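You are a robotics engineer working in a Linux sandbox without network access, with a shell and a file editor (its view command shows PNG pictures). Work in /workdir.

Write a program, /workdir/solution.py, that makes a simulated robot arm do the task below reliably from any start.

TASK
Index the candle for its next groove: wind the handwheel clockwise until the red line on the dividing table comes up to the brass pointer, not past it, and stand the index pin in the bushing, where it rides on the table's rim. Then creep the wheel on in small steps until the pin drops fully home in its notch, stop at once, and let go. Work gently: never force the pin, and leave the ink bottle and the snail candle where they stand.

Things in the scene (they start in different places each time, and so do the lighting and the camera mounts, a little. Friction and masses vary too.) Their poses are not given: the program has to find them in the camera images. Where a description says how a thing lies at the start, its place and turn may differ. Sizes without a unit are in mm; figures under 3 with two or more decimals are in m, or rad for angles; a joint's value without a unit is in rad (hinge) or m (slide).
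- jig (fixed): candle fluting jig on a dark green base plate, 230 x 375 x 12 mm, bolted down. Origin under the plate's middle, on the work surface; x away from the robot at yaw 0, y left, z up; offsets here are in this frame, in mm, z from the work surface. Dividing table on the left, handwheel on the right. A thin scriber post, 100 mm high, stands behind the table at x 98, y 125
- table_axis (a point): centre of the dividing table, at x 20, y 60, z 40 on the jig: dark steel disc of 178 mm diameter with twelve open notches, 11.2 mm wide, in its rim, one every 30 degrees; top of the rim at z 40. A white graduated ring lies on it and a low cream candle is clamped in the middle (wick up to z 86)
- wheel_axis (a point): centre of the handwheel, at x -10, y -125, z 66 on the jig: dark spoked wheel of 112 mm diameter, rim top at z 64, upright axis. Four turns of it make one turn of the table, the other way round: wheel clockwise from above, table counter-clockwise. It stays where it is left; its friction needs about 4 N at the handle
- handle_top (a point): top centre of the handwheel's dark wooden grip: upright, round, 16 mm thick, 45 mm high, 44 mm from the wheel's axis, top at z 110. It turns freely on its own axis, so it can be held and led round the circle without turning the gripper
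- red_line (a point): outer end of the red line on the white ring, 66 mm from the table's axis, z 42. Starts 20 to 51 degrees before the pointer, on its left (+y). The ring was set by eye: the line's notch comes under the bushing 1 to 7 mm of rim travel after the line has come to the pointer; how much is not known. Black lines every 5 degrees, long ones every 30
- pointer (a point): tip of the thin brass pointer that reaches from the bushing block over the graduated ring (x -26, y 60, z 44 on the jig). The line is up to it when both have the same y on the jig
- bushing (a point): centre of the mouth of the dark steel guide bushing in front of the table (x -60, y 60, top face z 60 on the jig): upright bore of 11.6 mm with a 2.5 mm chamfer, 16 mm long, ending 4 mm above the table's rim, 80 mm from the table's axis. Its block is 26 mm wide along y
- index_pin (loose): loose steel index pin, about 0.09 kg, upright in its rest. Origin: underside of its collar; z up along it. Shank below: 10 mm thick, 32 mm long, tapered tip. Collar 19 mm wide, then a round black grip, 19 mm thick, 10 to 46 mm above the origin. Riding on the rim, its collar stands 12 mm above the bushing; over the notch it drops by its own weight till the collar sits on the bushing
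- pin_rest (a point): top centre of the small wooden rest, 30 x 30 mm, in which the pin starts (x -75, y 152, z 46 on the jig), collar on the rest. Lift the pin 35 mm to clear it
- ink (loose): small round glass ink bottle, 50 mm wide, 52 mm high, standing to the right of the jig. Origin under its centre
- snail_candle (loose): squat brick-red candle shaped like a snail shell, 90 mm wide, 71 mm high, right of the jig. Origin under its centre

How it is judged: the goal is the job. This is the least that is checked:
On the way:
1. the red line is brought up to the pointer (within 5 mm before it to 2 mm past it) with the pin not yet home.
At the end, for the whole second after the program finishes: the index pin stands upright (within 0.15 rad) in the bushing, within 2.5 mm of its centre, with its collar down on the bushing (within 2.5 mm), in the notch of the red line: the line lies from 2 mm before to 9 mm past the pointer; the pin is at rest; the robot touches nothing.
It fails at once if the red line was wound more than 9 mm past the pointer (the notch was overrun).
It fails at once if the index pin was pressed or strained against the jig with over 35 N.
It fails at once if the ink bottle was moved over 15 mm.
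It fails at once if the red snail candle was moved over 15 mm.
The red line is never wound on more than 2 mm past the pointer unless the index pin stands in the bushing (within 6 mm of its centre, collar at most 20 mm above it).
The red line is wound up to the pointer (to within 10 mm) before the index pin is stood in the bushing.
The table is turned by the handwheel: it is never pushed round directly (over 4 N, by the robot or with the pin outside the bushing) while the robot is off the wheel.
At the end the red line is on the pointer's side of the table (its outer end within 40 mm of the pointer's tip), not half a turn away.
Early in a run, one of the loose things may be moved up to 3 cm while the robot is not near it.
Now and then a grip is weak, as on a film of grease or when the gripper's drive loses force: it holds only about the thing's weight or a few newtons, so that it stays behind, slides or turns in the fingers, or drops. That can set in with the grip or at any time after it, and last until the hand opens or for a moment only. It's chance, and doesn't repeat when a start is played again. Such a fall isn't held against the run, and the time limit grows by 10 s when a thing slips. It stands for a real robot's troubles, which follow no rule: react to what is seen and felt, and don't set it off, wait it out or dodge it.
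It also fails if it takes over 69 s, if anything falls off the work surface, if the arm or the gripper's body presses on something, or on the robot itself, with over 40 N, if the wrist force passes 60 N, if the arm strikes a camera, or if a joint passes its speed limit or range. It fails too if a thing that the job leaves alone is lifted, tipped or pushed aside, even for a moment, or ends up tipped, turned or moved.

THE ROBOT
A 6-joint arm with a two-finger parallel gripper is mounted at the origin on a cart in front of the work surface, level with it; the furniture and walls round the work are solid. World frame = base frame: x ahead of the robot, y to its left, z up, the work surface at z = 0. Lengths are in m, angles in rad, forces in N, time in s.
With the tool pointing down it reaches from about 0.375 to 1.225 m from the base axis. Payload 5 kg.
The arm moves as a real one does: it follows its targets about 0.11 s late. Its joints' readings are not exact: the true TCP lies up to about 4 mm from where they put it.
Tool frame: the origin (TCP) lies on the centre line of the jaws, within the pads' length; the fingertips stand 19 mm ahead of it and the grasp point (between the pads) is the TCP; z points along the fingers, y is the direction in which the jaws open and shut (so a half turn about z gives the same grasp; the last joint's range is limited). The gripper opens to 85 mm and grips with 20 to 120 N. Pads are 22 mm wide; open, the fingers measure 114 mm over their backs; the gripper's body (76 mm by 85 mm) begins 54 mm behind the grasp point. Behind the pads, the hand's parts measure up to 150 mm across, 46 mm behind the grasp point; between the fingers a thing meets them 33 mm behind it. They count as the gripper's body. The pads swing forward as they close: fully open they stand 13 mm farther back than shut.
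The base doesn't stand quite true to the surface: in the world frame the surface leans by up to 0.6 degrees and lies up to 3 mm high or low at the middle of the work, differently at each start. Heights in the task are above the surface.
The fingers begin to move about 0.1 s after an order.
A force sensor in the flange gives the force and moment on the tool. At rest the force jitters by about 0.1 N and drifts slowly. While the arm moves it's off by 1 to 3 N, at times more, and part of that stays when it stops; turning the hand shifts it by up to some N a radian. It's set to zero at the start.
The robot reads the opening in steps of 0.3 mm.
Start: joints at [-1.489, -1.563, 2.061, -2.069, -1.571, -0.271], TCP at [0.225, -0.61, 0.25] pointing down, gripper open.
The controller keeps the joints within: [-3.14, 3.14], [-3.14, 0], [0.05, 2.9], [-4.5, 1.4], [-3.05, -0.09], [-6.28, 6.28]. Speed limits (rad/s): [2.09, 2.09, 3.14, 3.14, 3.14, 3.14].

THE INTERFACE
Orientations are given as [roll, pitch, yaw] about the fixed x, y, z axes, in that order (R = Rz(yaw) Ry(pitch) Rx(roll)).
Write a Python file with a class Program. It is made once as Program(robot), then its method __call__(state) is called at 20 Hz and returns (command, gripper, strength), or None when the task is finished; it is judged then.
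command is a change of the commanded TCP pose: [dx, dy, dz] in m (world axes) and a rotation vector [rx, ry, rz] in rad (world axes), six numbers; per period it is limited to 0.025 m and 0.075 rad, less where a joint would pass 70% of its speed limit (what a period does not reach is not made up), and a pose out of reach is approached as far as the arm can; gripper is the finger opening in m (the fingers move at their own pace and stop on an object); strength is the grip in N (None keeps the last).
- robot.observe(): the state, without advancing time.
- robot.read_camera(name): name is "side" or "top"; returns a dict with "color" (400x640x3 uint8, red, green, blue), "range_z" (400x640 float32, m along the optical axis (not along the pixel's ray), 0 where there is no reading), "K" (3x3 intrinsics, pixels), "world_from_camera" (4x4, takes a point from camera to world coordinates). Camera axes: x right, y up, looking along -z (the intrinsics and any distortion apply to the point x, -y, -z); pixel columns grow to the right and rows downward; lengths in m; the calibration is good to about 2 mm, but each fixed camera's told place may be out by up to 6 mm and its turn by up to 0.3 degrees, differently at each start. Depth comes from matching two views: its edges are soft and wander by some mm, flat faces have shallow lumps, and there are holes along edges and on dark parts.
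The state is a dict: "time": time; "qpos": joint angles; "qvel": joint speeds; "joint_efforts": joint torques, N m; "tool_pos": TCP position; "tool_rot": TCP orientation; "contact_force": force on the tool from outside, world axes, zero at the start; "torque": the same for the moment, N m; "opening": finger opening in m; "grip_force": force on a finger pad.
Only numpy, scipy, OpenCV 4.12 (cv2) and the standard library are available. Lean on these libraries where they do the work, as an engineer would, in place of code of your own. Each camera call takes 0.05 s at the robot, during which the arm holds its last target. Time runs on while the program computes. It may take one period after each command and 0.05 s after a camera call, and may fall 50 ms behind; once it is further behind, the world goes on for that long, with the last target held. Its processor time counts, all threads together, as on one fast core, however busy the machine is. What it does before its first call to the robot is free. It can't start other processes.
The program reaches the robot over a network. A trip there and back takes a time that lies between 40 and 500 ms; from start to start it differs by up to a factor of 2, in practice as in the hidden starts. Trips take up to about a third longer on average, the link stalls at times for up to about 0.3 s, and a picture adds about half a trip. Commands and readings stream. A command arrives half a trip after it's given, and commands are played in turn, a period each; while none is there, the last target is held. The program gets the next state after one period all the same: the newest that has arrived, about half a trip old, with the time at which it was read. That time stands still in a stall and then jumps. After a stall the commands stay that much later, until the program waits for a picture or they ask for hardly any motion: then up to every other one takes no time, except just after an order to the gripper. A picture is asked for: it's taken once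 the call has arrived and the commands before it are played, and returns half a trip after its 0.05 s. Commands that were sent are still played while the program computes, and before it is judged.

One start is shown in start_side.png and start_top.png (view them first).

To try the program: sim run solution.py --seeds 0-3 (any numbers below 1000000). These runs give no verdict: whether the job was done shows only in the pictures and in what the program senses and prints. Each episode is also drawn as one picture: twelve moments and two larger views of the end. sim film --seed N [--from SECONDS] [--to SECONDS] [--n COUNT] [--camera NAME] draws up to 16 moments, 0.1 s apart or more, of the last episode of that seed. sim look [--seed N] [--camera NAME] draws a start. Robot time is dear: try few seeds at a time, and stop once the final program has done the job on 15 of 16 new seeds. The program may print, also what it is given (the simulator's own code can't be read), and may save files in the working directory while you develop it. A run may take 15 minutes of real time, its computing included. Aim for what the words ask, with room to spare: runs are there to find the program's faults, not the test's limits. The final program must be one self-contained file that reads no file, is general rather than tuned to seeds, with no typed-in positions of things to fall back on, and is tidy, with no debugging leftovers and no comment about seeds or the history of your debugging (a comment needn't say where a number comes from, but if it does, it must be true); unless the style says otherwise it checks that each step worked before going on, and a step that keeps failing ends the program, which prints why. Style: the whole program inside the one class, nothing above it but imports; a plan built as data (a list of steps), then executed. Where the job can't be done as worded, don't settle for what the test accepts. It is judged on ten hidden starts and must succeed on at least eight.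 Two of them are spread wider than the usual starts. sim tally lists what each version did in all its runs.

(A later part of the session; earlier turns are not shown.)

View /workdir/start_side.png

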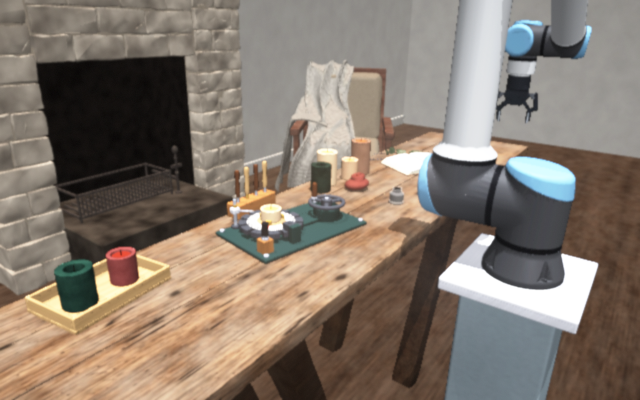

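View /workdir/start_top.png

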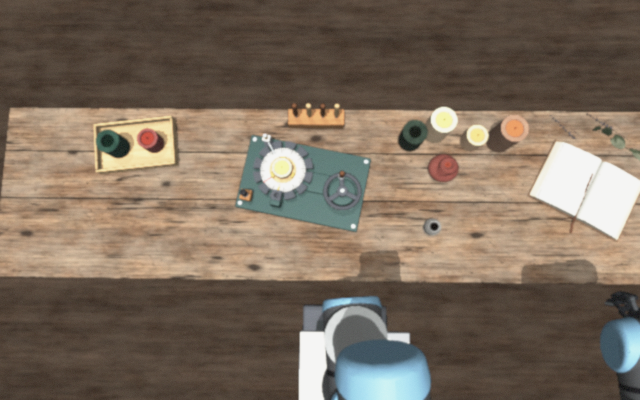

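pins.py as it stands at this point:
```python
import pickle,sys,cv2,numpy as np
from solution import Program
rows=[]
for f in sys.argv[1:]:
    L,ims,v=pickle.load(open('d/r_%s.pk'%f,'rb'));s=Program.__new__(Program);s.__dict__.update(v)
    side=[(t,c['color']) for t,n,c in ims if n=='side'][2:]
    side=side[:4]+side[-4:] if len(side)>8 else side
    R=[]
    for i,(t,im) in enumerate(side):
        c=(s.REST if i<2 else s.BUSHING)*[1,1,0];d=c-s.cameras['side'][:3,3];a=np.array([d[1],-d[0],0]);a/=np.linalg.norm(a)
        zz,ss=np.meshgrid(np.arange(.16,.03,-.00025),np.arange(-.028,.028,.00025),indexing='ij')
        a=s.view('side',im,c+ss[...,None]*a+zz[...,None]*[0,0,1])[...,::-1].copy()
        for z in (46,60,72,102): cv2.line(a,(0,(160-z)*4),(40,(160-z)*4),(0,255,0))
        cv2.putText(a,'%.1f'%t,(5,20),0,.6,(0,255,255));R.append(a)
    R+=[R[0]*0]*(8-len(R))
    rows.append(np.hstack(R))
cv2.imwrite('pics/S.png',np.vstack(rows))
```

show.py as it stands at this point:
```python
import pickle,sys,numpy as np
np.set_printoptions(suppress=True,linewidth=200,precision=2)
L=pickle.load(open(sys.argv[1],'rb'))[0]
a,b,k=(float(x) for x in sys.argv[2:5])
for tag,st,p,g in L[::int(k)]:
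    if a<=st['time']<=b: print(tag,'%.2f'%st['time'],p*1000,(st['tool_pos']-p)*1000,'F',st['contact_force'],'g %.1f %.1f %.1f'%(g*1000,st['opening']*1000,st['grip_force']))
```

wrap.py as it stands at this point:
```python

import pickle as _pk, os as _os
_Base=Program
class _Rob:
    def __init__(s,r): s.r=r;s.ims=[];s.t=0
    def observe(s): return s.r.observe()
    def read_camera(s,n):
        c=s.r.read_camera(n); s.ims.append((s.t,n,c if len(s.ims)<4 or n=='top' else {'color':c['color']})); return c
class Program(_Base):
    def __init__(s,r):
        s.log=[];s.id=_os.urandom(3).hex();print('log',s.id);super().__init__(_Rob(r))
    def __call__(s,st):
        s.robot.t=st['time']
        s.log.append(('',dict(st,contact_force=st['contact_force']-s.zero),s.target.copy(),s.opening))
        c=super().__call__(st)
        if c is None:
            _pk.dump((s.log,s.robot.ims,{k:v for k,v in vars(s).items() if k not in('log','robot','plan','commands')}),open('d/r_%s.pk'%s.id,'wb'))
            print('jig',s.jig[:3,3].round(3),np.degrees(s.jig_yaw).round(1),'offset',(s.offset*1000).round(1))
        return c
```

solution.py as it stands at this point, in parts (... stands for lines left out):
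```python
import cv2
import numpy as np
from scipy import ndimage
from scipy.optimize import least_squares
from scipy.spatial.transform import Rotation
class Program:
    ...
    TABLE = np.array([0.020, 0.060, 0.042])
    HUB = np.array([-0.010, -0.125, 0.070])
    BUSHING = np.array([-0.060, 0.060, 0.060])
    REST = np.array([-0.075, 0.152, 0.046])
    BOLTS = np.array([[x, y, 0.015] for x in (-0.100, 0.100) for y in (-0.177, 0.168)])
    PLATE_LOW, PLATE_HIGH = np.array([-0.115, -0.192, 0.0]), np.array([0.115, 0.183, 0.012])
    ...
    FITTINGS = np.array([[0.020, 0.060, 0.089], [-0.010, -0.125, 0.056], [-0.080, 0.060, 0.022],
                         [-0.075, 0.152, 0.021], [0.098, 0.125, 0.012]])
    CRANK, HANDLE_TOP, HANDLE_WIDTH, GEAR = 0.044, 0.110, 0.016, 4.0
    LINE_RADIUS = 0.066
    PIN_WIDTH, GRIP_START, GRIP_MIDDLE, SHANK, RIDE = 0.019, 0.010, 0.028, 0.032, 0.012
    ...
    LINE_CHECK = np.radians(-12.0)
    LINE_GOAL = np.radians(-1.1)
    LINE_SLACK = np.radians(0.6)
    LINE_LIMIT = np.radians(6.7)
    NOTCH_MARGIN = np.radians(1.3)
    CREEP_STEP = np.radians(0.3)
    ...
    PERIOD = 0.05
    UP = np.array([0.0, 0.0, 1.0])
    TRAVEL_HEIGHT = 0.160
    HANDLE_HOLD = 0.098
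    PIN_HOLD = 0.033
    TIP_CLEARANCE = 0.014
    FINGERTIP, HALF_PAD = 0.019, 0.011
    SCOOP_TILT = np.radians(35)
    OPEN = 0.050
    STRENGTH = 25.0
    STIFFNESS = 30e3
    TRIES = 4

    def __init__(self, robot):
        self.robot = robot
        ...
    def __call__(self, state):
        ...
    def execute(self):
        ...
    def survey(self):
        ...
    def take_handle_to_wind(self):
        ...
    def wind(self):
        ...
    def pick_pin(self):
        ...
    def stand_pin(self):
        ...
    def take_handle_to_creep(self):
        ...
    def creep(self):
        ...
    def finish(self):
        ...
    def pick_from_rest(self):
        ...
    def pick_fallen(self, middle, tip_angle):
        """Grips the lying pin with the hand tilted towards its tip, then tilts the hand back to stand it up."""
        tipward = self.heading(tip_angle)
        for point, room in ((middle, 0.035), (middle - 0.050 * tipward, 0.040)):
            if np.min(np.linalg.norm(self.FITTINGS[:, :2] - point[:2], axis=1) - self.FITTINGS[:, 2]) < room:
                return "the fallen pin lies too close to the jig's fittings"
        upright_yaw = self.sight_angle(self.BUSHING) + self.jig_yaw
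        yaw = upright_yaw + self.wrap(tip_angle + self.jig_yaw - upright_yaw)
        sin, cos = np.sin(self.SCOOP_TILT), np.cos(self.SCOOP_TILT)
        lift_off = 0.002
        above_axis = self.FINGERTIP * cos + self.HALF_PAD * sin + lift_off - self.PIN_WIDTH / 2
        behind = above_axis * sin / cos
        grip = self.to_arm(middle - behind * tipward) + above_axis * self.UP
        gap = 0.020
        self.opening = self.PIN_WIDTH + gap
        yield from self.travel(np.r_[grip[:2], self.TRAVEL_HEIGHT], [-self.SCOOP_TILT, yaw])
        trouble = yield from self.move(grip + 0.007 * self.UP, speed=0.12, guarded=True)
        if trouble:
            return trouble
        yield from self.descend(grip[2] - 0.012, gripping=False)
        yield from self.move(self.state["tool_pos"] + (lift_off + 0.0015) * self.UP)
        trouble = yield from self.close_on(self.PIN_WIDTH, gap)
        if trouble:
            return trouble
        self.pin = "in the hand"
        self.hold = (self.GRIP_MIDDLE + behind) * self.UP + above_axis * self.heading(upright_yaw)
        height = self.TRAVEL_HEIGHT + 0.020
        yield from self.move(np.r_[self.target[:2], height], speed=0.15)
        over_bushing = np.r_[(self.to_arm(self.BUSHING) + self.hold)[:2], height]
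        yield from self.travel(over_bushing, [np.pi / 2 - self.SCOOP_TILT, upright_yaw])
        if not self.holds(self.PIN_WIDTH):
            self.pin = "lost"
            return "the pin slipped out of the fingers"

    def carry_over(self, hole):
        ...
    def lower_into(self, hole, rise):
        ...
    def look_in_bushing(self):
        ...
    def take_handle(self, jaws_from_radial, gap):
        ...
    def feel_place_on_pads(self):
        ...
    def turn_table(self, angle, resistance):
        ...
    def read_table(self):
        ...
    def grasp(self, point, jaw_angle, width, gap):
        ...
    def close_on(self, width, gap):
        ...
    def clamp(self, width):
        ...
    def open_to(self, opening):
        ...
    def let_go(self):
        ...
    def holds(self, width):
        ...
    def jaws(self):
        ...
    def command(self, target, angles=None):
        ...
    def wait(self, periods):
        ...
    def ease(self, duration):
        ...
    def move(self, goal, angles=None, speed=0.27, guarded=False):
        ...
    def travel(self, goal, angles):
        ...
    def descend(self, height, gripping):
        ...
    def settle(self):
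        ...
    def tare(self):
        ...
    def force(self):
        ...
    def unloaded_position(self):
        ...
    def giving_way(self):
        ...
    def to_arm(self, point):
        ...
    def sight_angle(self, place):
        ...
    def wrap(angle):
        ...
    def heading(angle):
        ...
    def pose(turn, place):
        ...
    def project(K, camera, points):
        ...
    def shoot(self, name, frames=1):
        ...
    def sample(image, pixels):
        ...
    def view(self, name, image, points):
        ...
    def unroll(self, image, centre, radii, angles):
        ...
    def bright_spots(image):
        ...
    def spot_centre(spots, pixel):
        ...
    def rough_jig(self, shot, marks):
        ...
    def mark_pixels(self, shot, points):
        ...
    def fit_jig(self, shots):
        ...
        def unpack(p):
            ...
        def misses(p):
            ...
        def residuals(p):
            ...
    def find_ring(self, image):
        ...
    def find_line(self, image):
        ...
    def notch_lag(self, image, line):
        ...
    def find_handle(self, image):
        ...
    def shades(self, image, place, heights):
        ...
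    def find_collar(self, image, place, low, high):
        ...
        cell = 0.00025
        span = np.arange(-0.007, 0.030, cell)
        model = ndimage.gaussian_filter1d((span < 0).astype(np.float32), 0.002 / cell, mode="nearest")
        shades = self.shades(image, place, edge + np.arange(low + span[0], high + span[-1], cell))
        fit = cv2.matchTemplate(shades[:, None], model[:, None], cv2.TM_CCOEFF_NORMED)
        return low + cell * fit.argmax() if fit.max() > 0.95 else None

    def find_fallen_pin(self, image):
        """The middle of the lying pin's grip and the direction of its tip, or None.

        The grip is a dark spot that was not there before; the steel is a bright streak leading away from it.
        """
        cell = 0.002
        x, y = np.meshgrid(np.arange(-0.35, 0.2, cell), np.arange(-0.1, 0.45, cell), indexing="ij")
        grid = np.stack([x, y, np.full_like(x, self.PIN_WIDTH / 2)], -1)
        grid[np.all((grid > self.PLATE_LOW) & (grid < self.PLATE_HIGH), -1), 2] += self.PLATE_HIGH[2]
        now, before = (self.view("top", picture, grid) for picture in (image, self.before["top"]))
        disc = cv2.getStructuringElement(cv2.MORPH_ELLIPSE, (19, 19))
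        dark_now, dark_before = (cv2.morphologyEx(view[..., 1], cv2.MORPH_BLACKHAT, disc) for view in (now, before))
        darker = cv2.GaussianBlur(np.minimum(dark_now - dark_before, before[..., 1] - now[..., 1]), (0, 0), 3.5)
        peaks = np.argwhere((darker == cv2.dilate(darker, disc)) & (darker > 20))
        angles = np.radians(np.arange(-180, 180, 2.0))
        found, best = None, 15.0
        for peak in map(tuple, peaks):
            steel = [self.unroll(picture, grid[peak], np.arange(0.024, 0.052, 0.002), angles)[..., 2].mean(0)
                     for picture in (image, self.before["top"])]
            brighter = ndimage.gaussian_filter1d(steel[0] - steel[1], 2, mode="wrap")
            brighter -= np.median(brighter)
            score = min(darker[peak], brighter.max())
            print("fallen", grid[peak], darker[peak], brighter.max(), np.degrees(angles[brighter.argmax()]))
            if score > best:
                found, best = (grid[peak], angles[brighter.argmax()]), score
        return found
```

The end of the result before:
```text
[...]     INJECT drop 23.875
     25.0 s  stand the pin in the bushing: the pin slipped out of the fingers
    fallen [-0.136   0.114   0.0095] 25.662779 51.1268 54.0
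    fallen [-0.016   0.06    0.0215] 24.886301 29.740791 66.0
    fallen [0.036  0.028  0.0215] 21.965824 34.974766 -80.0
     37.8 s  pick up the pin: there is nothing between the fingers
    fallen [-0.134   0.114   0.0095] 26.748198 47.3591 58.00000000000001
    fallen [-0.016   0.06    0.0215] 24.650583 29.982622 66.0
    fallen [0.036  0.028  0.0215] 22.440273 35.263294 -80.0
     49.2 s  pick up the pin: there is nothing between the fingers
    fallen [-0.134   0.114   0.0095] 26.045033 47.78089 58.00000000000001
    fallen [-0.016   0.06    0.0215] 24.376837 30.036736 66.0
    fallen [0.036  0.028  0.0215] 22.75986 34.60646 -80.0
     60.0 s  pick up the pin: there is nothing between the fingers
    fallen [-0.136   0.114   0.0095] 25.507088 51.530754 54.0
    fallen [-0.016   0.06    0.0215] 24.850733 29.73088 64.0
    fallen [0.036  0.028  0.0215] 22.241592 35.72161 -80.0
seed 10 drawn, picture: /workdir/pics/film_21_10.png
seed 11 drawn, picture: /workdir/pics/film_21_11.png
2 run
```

```bash
cd /workdir; python3 - <<'E'
import pickle,cv2,numpy as np
L,ims,v=pickle.load(open('d/r_675e5e.pk','rb'))
T=[c['color'] for t,n,c in ims if n=='top']
cv2.imwrite('pics/S.png',np.hstack([cv2.resize(i[120:290,200:400,::-1],None,fx=4,fy=4,interpolation=cv2.INTER_CUBIC) for i in (T[0],T[-1])]))
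E
sim film --seed 11 --from 24 --to 38 --n 16
```

View /workdir/pics/S.png

View /workdir/pics/film_21_11.png

```text
picture: /workdir/pics/part_1_11.png
```

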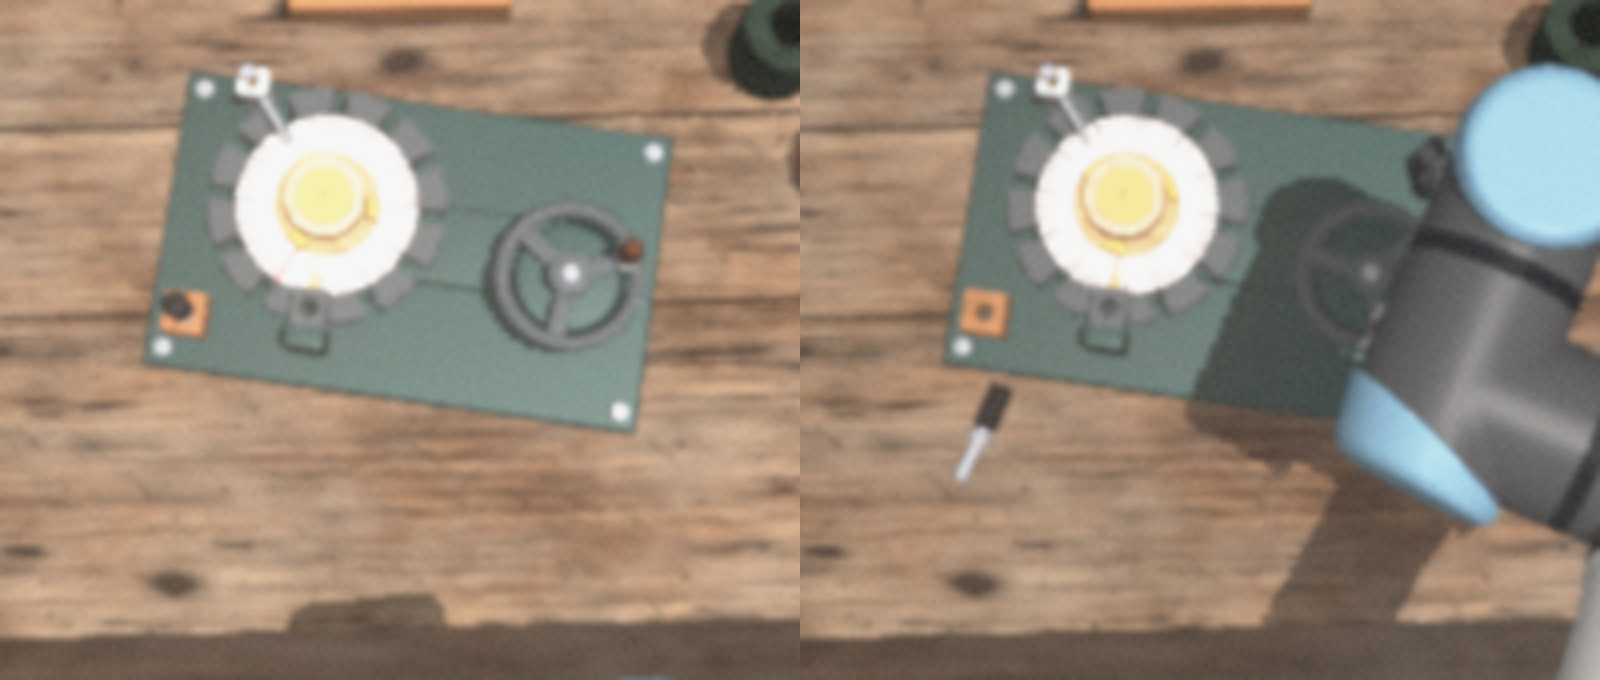

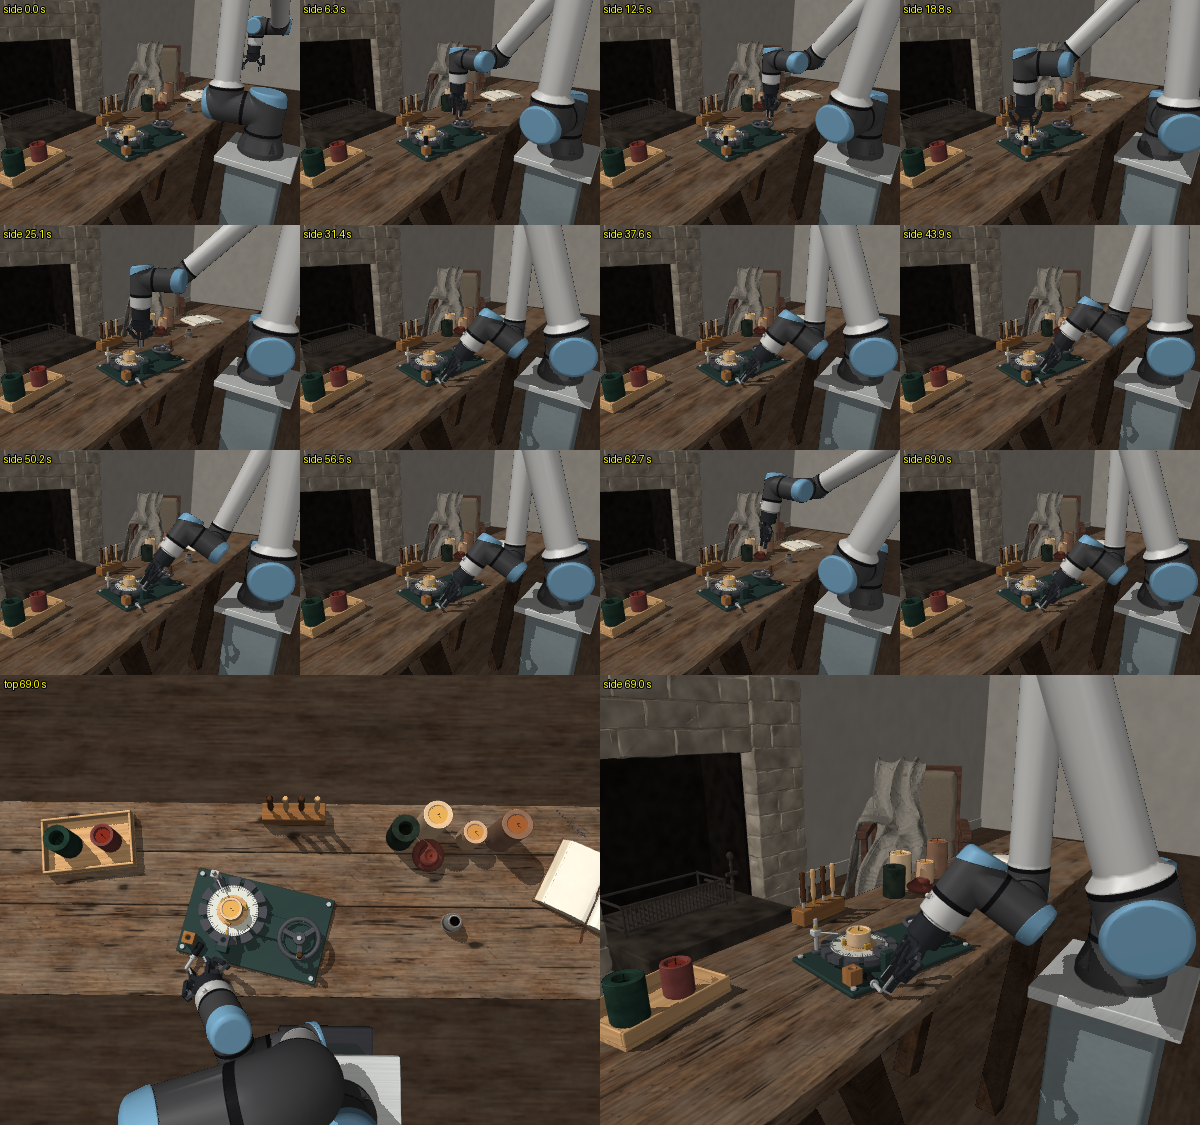

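```bash
cd /workdir; python3 - <<'E'
s=open('solution.py').read()
def between(a,b,new):
    global s
    i=s.index(a);j=s.index(b,i);s=s[:i]+new+s[j:]
def rep(a,b):
    global s
    assert s.count(a)==1,a
    s=s.replace(a,b)
rep("np.radians(35)","np.radians(20)")
rep("    OPEN = 0.050","    WRIST_LENGTH, WRIST_REACH = 0.40, 0.31\n    OPEN = 0.050")
between("        for point, room in","        yaw = upright_yaw +",'''        sin, cos = np.sin(self.SCOOP_TILT), np.cos(self.SCOOP_TILT)
        for side in (-0.027, 0.027):
            finger = middle - 0.008 * tipward + side * np.cross(self.UP, tipward)
            if np.min(np.linalg.norm(self.FITTINGS[:, :2] - finger[:2], axis=1) - self.FITTINGS[:, 2]) < 0.015:
                return "the fallen pin lies too close to the jig's fittings"
        if np.linalg.norm(self.to_arm(middle - self.WRIST_LENGTH * sin * tipward)[:2]) < self.WRIST_REACH:
            return "the fallen pin lies too close to the robot"
        # The hand will then lean out over the free end of the jig, to one side of the side camera's sight.
        upright_yaw = self.sight_angle(self.BUSHING) + self.jig_yaw + 0.75 * np.pi
''')
rep('''        yaw = upright_yaw + self.wrap(tip_angle + self.jig_yaw - upright_yaw)
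        sin, cos = np.sin(self.SCOOP_TILT), np.cos(self.SCOOP_TILT)
''','''        yaw = upright_yaw + self.wrap(tip_angle + self.jig_yaw - upright_yaw)
''')
# the same grasp is reached with the hand turned half round
rep('''        yaw = upright_yaw + self.wrap(tip_angle + self.jig_yaw - upright_yaw)
''','''        yaw = upright_yaw + self.wrap(tip_angle + self.jig_yaw - upright_yaw)
        sense = 1.0
        if abs(yaw - np.pi - self.angles[1]) < abs(yaw - self.angles[1]):
            sense = -1.0  # the same grasp, with the hand turned half round
        half_turn = np.pi * (sense < 0)
''')
rep("[-self.SCOOP_TILT, yaw])","[-sense * self.SCOOP_TILT, yaw - half_turn])")
rep("[np.pi / 2 - self.SCOOP_TILT, upright_yaw])","[sense * (np.pi / 2 - self.SCOOP_TILT), upright_yaw - half_turn])")
s=s[:s.index("    def find_fallen_pin")]+'''    def find_fallen_pin(self, image):
        """The middle of the lying pin's grip and the direction of its tip, or None.

        Since the survey, the picture has turned darker under the grip and brighter under the steel, but not beside them.
        """
        cell = 0.002
        x, y = np.meshgrid(np.arange(-0.32, 0.12, cell), np.arange(-0.06, 0.38, cell), indexing="ij")
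        grid = np.stack([x, y, np.full_like(x, self.PIN_WIDTH / 2)], -1)
        grid[np.all((grid > self.PLATE_LOW) & (grid < self.PLATE_HIGH), -1), 2] += self.PLATE_HIGH[2]
        now, before = (self.view("top", picture, grid) for picture in (image, self.before["top"]))
        change = np.log((now[..., 1:].mean(2) + 10) / (before[..., 1:].mean(2) + 10))
        dx, dy = cell * np.mgrid[-30:31, -30:31]

        def mean_over(weights):
            return cv2.filter2D(change, -1, weights / weights.sum())

        found, best = None, 0.2
        for angle in np.radians(np.arange(-180, 180, 6)):
            along, across = dx * np.cos(angle) + dy * np.sin(angle), np.abs(dy * np.cos(angle) - dx * np.sin(angle))
            grip = mean_over((np.abs(along) < 0.017) & (across < 0.008))
            steel = mean_over((np.abs(along - 0.038) < 0.018) & (across < 0.004))
            beside = mean_over((np.abs(along - 0.020) < 0.036) & (np.abs(across - 0.018) < 0.004))
            score = np.sqrt(np.maximum(beside - grip, 0) * np.maximum(steel - beside, 0)) - np.abs(beside) / 2
            if score.max() > best:
                found, best = (grid[np.unravel_index(score.argmax(), score.shape)], angle), score.max()
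        print("fallen", found, best)
        return found
'''
open('solution.py','w').write(s)
E
sed -i "s/if c is None:/if c is None or (st['time']>68 and not hasattr(s,'dumped')):\n            s.dumped=1/" wrap.py
python3 - <<'E'
import pickle,numpy as np,time
from solution import Program
L,ims,v=pickle.load(open('/workdir/d/r_675e5e.pk','rb'));s=Program.__new__(Program);s.__dict__.update(v)
T=[c['color'].astype(np.float32) for t,n,c in ims if n=='top']
for i in (3,5,-1):
    t=time.process_time();s.find_fallen_pin(T[i]);print(time.process_time()-t)
E
(cat solution.py wrap.py inj.py; echo "MODE=('drop',);DROPY=.125") > dev.py; sim run dev.py --seeds 10-11
```

```text
fallen None 0.2
0.4172476300000001
fallen None 0.2
0.412330179
fallen (array([-0.142 ,  0.138 ,  0.0095]), np.float64(2.827433388230814)) 0.3987555
0.4089557600000002
seed 10: ran (42.18 s, 0.28 s of it while the program computed)
  peaks (forces smoothed over 0.04 s; joint_speed as a share of its limit): {'wrist_N': 28.38, 'joint_speed': 0.57}
  printed:
    log e0b0cd
    red 7.628108
    brown 0.058035053
      0.0 s  survey the jig: done
    touch 0.0009759999999999994
      9.7 s  take the handle: done
    red 6.224337
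    table [-12.   -12.16 -12.2 ] [3.45 3.37]
    table [-1.1  -1.07 -1.1 ] [3.45 3.37]
             red line 1.2 mm before the pointer
     13.2 s  wind to the pointer: done
    touch 0.001380000000000001
     21.6 s  pick up the pin: done
    INJECT drop 21.9833
     23.1 s  stand the pin in the bushing: the pin slipped out of the fingers
    fallen (array([-0.2   ,  0.094 ,  0.0095]), np.float64(1.7802358370342162)) 0.45291197
    touch 0.0
     39.4 s  pick up the pin: done
     40.4 s  stand the pin in the bushing: the pin is not seen in the hand
     40.4 s  pick up the pin: done
     40.6 s  stand the pin in the bushing: the pin is not seen in the hand
     40.6 s  pick up the pin: done
     40.8 s  stand the pin in the bushing: the pin is not seen in the hand
    Giving up, cannot stand the pin in the bushing: the pin is not seen in the hand
    jig [0.582 0.126 0.   ] -9.7 offset [-0.2 -1.   0. ]
seed 11: ran (31.39 s, 1.52 s of it while the program computed)
  peaks (forces smoothed over 0.04 s; joint_speed as a share of its limit): {'wrist_N': 14.36, 'joint_speed': 0.38}
  printed:
    log f6f5c9
    red 12.219184
    brown 0.05686484
      0.0 s  survey the jig: done
    touch 0.0012479999999999991
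     10.1 s  take the handle: done
    red 12.479681
    table [-12.   -12.33 -12.5 ] [3.06 2.71]
    table [-1.1 -1.  -1.1] [3.06 2.71]
             red line 1.1 mm before the pointer
     14.9 s  wind to the pointer: done
    touch 0.0
     23.7 s  pick up the pin: done
    INJECT drop 24.075
     25.2 s  stand the pin in the bushing: the pin slipped out of the fingers
    fallen (array([-0.1   ,  0.13  ,  0.0215]), np.float64(2.722713633111154)) 0.36354378
     27.6 s  pick up the pin: the fallen pin lies too close to the jig's fittings
    fallen (array([-0.1   ,  0.13  ,  0.0215]), np.float64(2.722713633111154)) 0.36061424
     28.3 s  pick up the pin: the fallen pin lies too close to the jig's fittings
    fallen (array([-0.1   ,  0.13  ,  0.0215]), np.float64(2.722713633111154)) 0.3636672
     28.9 s  pick up the pin: the fallen pin lies too close to the jig's fittings
    fallen (array([-0.1   ,  0.13  ,  0.0215]), np.float64(2.722713633111154)) 0.35372567
     29.6 s  pick up the pin: the fallen pin lies too close to the jig's fittings
    Giving up, cannot pick up the pin: the fallen pin lies too close to the jig's fittings
    jig [0.483 0.225 0.   ] -13.5 offset [-1.5 -1.3  0. ]
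seed 10 drawn, picture: /workdir/pics/film_23_10.png
seed 11 drawn, picture: /workdir/pics/film_23_11.png
2 run
```

View /workdir/pics/film_23_10.png

```bash
cd /workdir; python3 pins.py e0b0cd;python3 show.py d/r_e0b0cd.pk 28.5 36 3
```

View /workdir/pics/S.png

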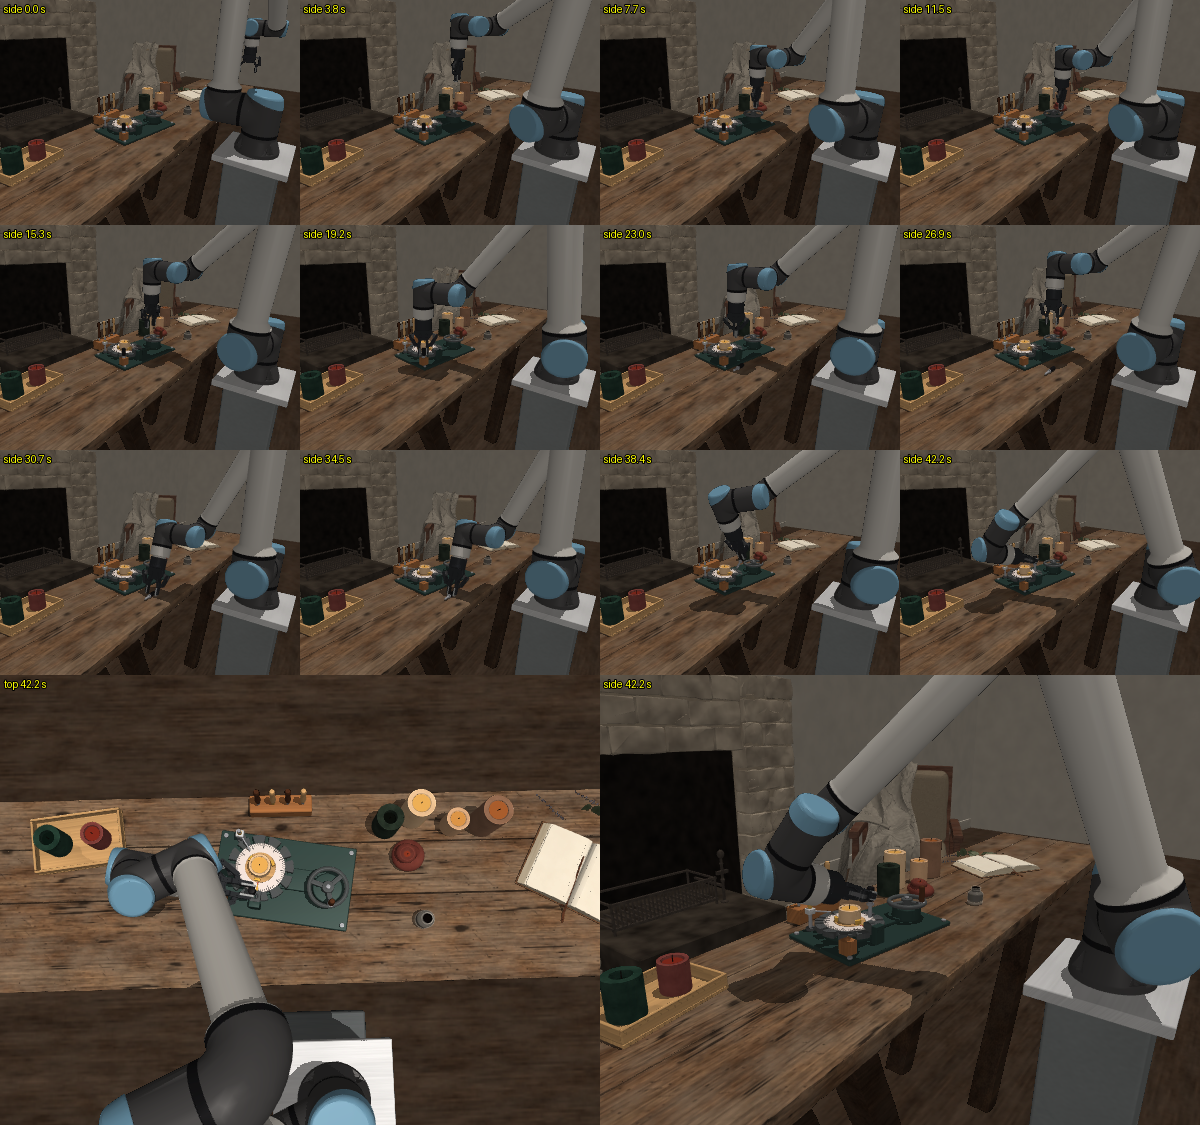

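```text
 28.62 [400.33 246.58  37.39] [ 0.3  -0.01 54.57] F [1.1  2.55 0.62] g 39.0 38.9 0.0
 28.77 [400.33 246.58  31.59] [ 0.17 -0.01 34.48] F [ 0.16  1.76 -0.51] g 39.0 38.9 0.0
 28.92 [400.33 246.58  31.59] [-0.01 -0.02 13.98] F [0.65 2.23 1.35] g 39.0 38.9 0.0
 29.07 [400.33 246.58  31.59] [-0.15 -0.02  2.55] F [ 0.5   2.16 -0.64] g 39.0 38.9 0.0
 29.15 [400.33 246.58  31.59] [-0.14 -0.02  0.57] F [0.34 2.52 0.61] g 39.0 38.9 0.0
 29.37 [400.33 246.58  31.59] [-0.01 -0.01 -0.  ] F [0.22 2.37 1.  ] g 39.0 38.9 0.0
 29.52 [400.33 246.58  31.59] [-0.01  0.    0.  ] F [0.24 2.21 1.04] g 39.0 38.9 0.0
 29.67 [400.33 246.58  31.29] [ 0.   -0.01  0.31] F [-0.05  0.19 -0.  ] g 39.0 38.9 0.0
 29.81 [400.33 246.58  30.39] [ 0.02 -0.    1.06] F [-0.16  0.1   0.22] g 39.0 38.9 0.0
 29.97 [400.33 246.58  29.49] [-0.01 -0.01  1.13] F [-0.05  0.21  0.11] g 39.0 38.9 0.0
 30.12 [400.33 246.58  28.59] [ 0.01 -0.    1.13] F [0.03 0.1  0.05] g 39.0 38.9 0.0
 30.27 [400.33 246.58  27.69] [-0.01 -0.    1.13] F [-0.14  0.05 -0.3 ] g 39.0 38.9 0.0
 30.42 [400.34 246.58  26.79] [-0.01 -0.    1.13] F [-0.16  0.38 -0.53] g 39.0 38.9 0.0
 30.56 [400.33 246.59  25.89] [-0.   -0.01  1.18] F [ 0.32  0.17 -0.01] g 39.0 38.9 0.0
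 30.72 [400.34 246.59  24.99] [ 0.   -0.01  1.13] F [-0.28  0.69  0.33] g 39.0 38.9 0.0
 30.87 [400.33 246.6   24.09] [ 0.01 -0.    1.14] F [0.27 0.04 0.01] g 39.0 38.9 0.0
 31.02 [400.34 246.6   23.19] [-0.01 -0.01  1.13] F [-0.    0.    0.46] g 39.0 38.9 0.0
 31.16 [400.33 246.61  22.29] [ 0.   -0.01  1.18] F [-0.17  0.55  0.05] g 39.0 38.9 0.0
 31.31 [400.33 246.61  21.39] [ 0.01 -0.01  1.18] F [-0.16  0.44 -0.42] g 39.0 38.9 0.0
 31.48 [400.34 246.62  20.49] [0.08 0.02 1.16] F [-2.59 -0.83  8.66] g 39.0 38.9 4.3
 31.61 [400.39 246.63  22.1 ] [ 0.21  0.07 -0.99] F [-10.75  -4.93  27.99] g 39.0 38.9 14.3
 31.77 [400.55 246.68  24.73] [-0.13 -0.03 -2.82] F [-1.79 -0.05  1.83] g 39.0 38.9 1.2
 31.89 [400.55 246.68  24.73] [-0.   -0.01 -0.58] F [ 0.27  0.43 -0.58] g 39.0 38.9 0.0
 32.07 [400.55 246.68  24.73] [0.03 0.   0.  ] F [ 0.37  0.34 -0.64] g 39.0 38.9 0.0
 32.22 [400.55 246.68  24.73] [ 0.   -0.    0.01] F [ 0.68 -0.04 -0.86] g 39.0 38.9 0.0
 32.37 [400.55 246.68  24.73] [-0.01  0.    0.  ] F [ 0.26 -0.02 -0.23] g 37.4 38.9 0.0
 32.52 [400.55 246.68  24.73] [ 0.   -0.    0.01] F [ 0.15 -0.37 -0.4 ] g 36.1 37.5 0.0
 32.67 [400.55 246.68  24.73] [-0.   -0.    0.01] F [-0.27 -0.2  -0.07] g 33.9 36.2 0.0
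 32.83 [400.55 246.68  24.73] [ 0.   -0.    0.01] F [-0.16  0.42 -0.28] g 33.7 34.0 0.0
 32.97 [400.55 246.68  24.73] [ 0.01 -0.    0.01] F [-0.29 -0.3   0.07] g 31.5 33.7 0.0
 33.12 [400.55 246.68  24.73] [ 0. -0.  0.] F [-0.05 -0.04  0.1 ] g 31.2 32.9 0.0
 33.26 [400.55 246.68  24.73] [0. 0. 0.] F [-0.03 -0.23 -0.08] g 29.1 31.3 0.0
 33.42 [400.55 246.68  24.73] [-0.01  0.   -0.  ] F [-0.44 -0.07  0.09] g 28.8 30.5 0.0
 33.57 [400.55 246.68  24.73] [-0.01 -0.    0.  ] F [ 0.11  0.23 -0.22] g 26.6 28.8 0.0
 33.72 [400.55 246.68  24.73] [-0.    0.    0.01] F [-0.33  0.05 -0.28] g 26.3 28.0 0.0
 33.87 [400.55 246.68  24.73] [ 0.01 -0.    0.  ] F [-0.12 -0.43  0.07] g 24.2 26.4 0.0
 34.02 [400.55 246.68  24.73] [-0.01 -0.    0.  ] F [-0.06 -0.3  -0.14] g 23.9 25.6 0.0
 34.17 [400.55 246.68  24.73] [-0.    0.    0.01] F [-0.15  0.32  0.01] g 21.7 23.9 0.0
 34.32 [400.55 246.68  24.73] [-0.01 -0.    0.  ] F [-0.35 -0.04  0.05] g 21.4 23.1 0.0
 34.47 [400.55 246.68  24.73] [ 0.   -0.    0.01] F [ 0.03  0.12 -0.22] g 19.3 21.5 0.0
 34.62 [400.55 246.68  24.73] [-0.01 -0.    0.  ] F [-0.04  0.25 -0.19] g 19.0 20.7 0.0
 34.77 [400.55 246.68  24.73] [-0.  0.  0.] F [ 0.   -0.    0.44] g 16.8 19.0 0.1
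 34.92 [400.55 246.68  24.73] [-0.  0.  0.] F [-0.63 -0.21  1.71] g 16.5 18.5 9.8
 35.06 [400.57 246.68  24.8 ] [ 0.07  0.02 -0.  ] F [-0.58 -0.59  2.67] g 17.6 18.0 25.2
 35.22 [400.59 246.67  24.86] [ 0.02  0.01 -0.07] F [-0.36  0.19  0.02] g 14.0 19.6 0.0
 35.37 [400.58 246.67  24.84] [0.06 0.01 0.02] F [-0.96 -0.11  2.27] g 0.0 17.7 26.1
 35.52 [400.6  246.68  24.89] [ 0.03  0.   -0.02] F [-0.47 -0.12  1.08] g 0.0 17.7 26.0
 35.67 [400.62 246.67  24.91] [ 0.01 -0.   -0.02] F [-0.17  0.31  0.61] g 0.0 17.7 26.0
 35.81 [400.62 246.68  25.77] [ 0.   -0.   -0.87] F [-0.29 -0.06  0.09] g 0.0 17.7 25.9
 35.97 [400.62 246.68  38.38] [  0.    -0.01 -13.47] F [-0.27  0.04 -0.1 ] g 0.0 17.7 25.9
```

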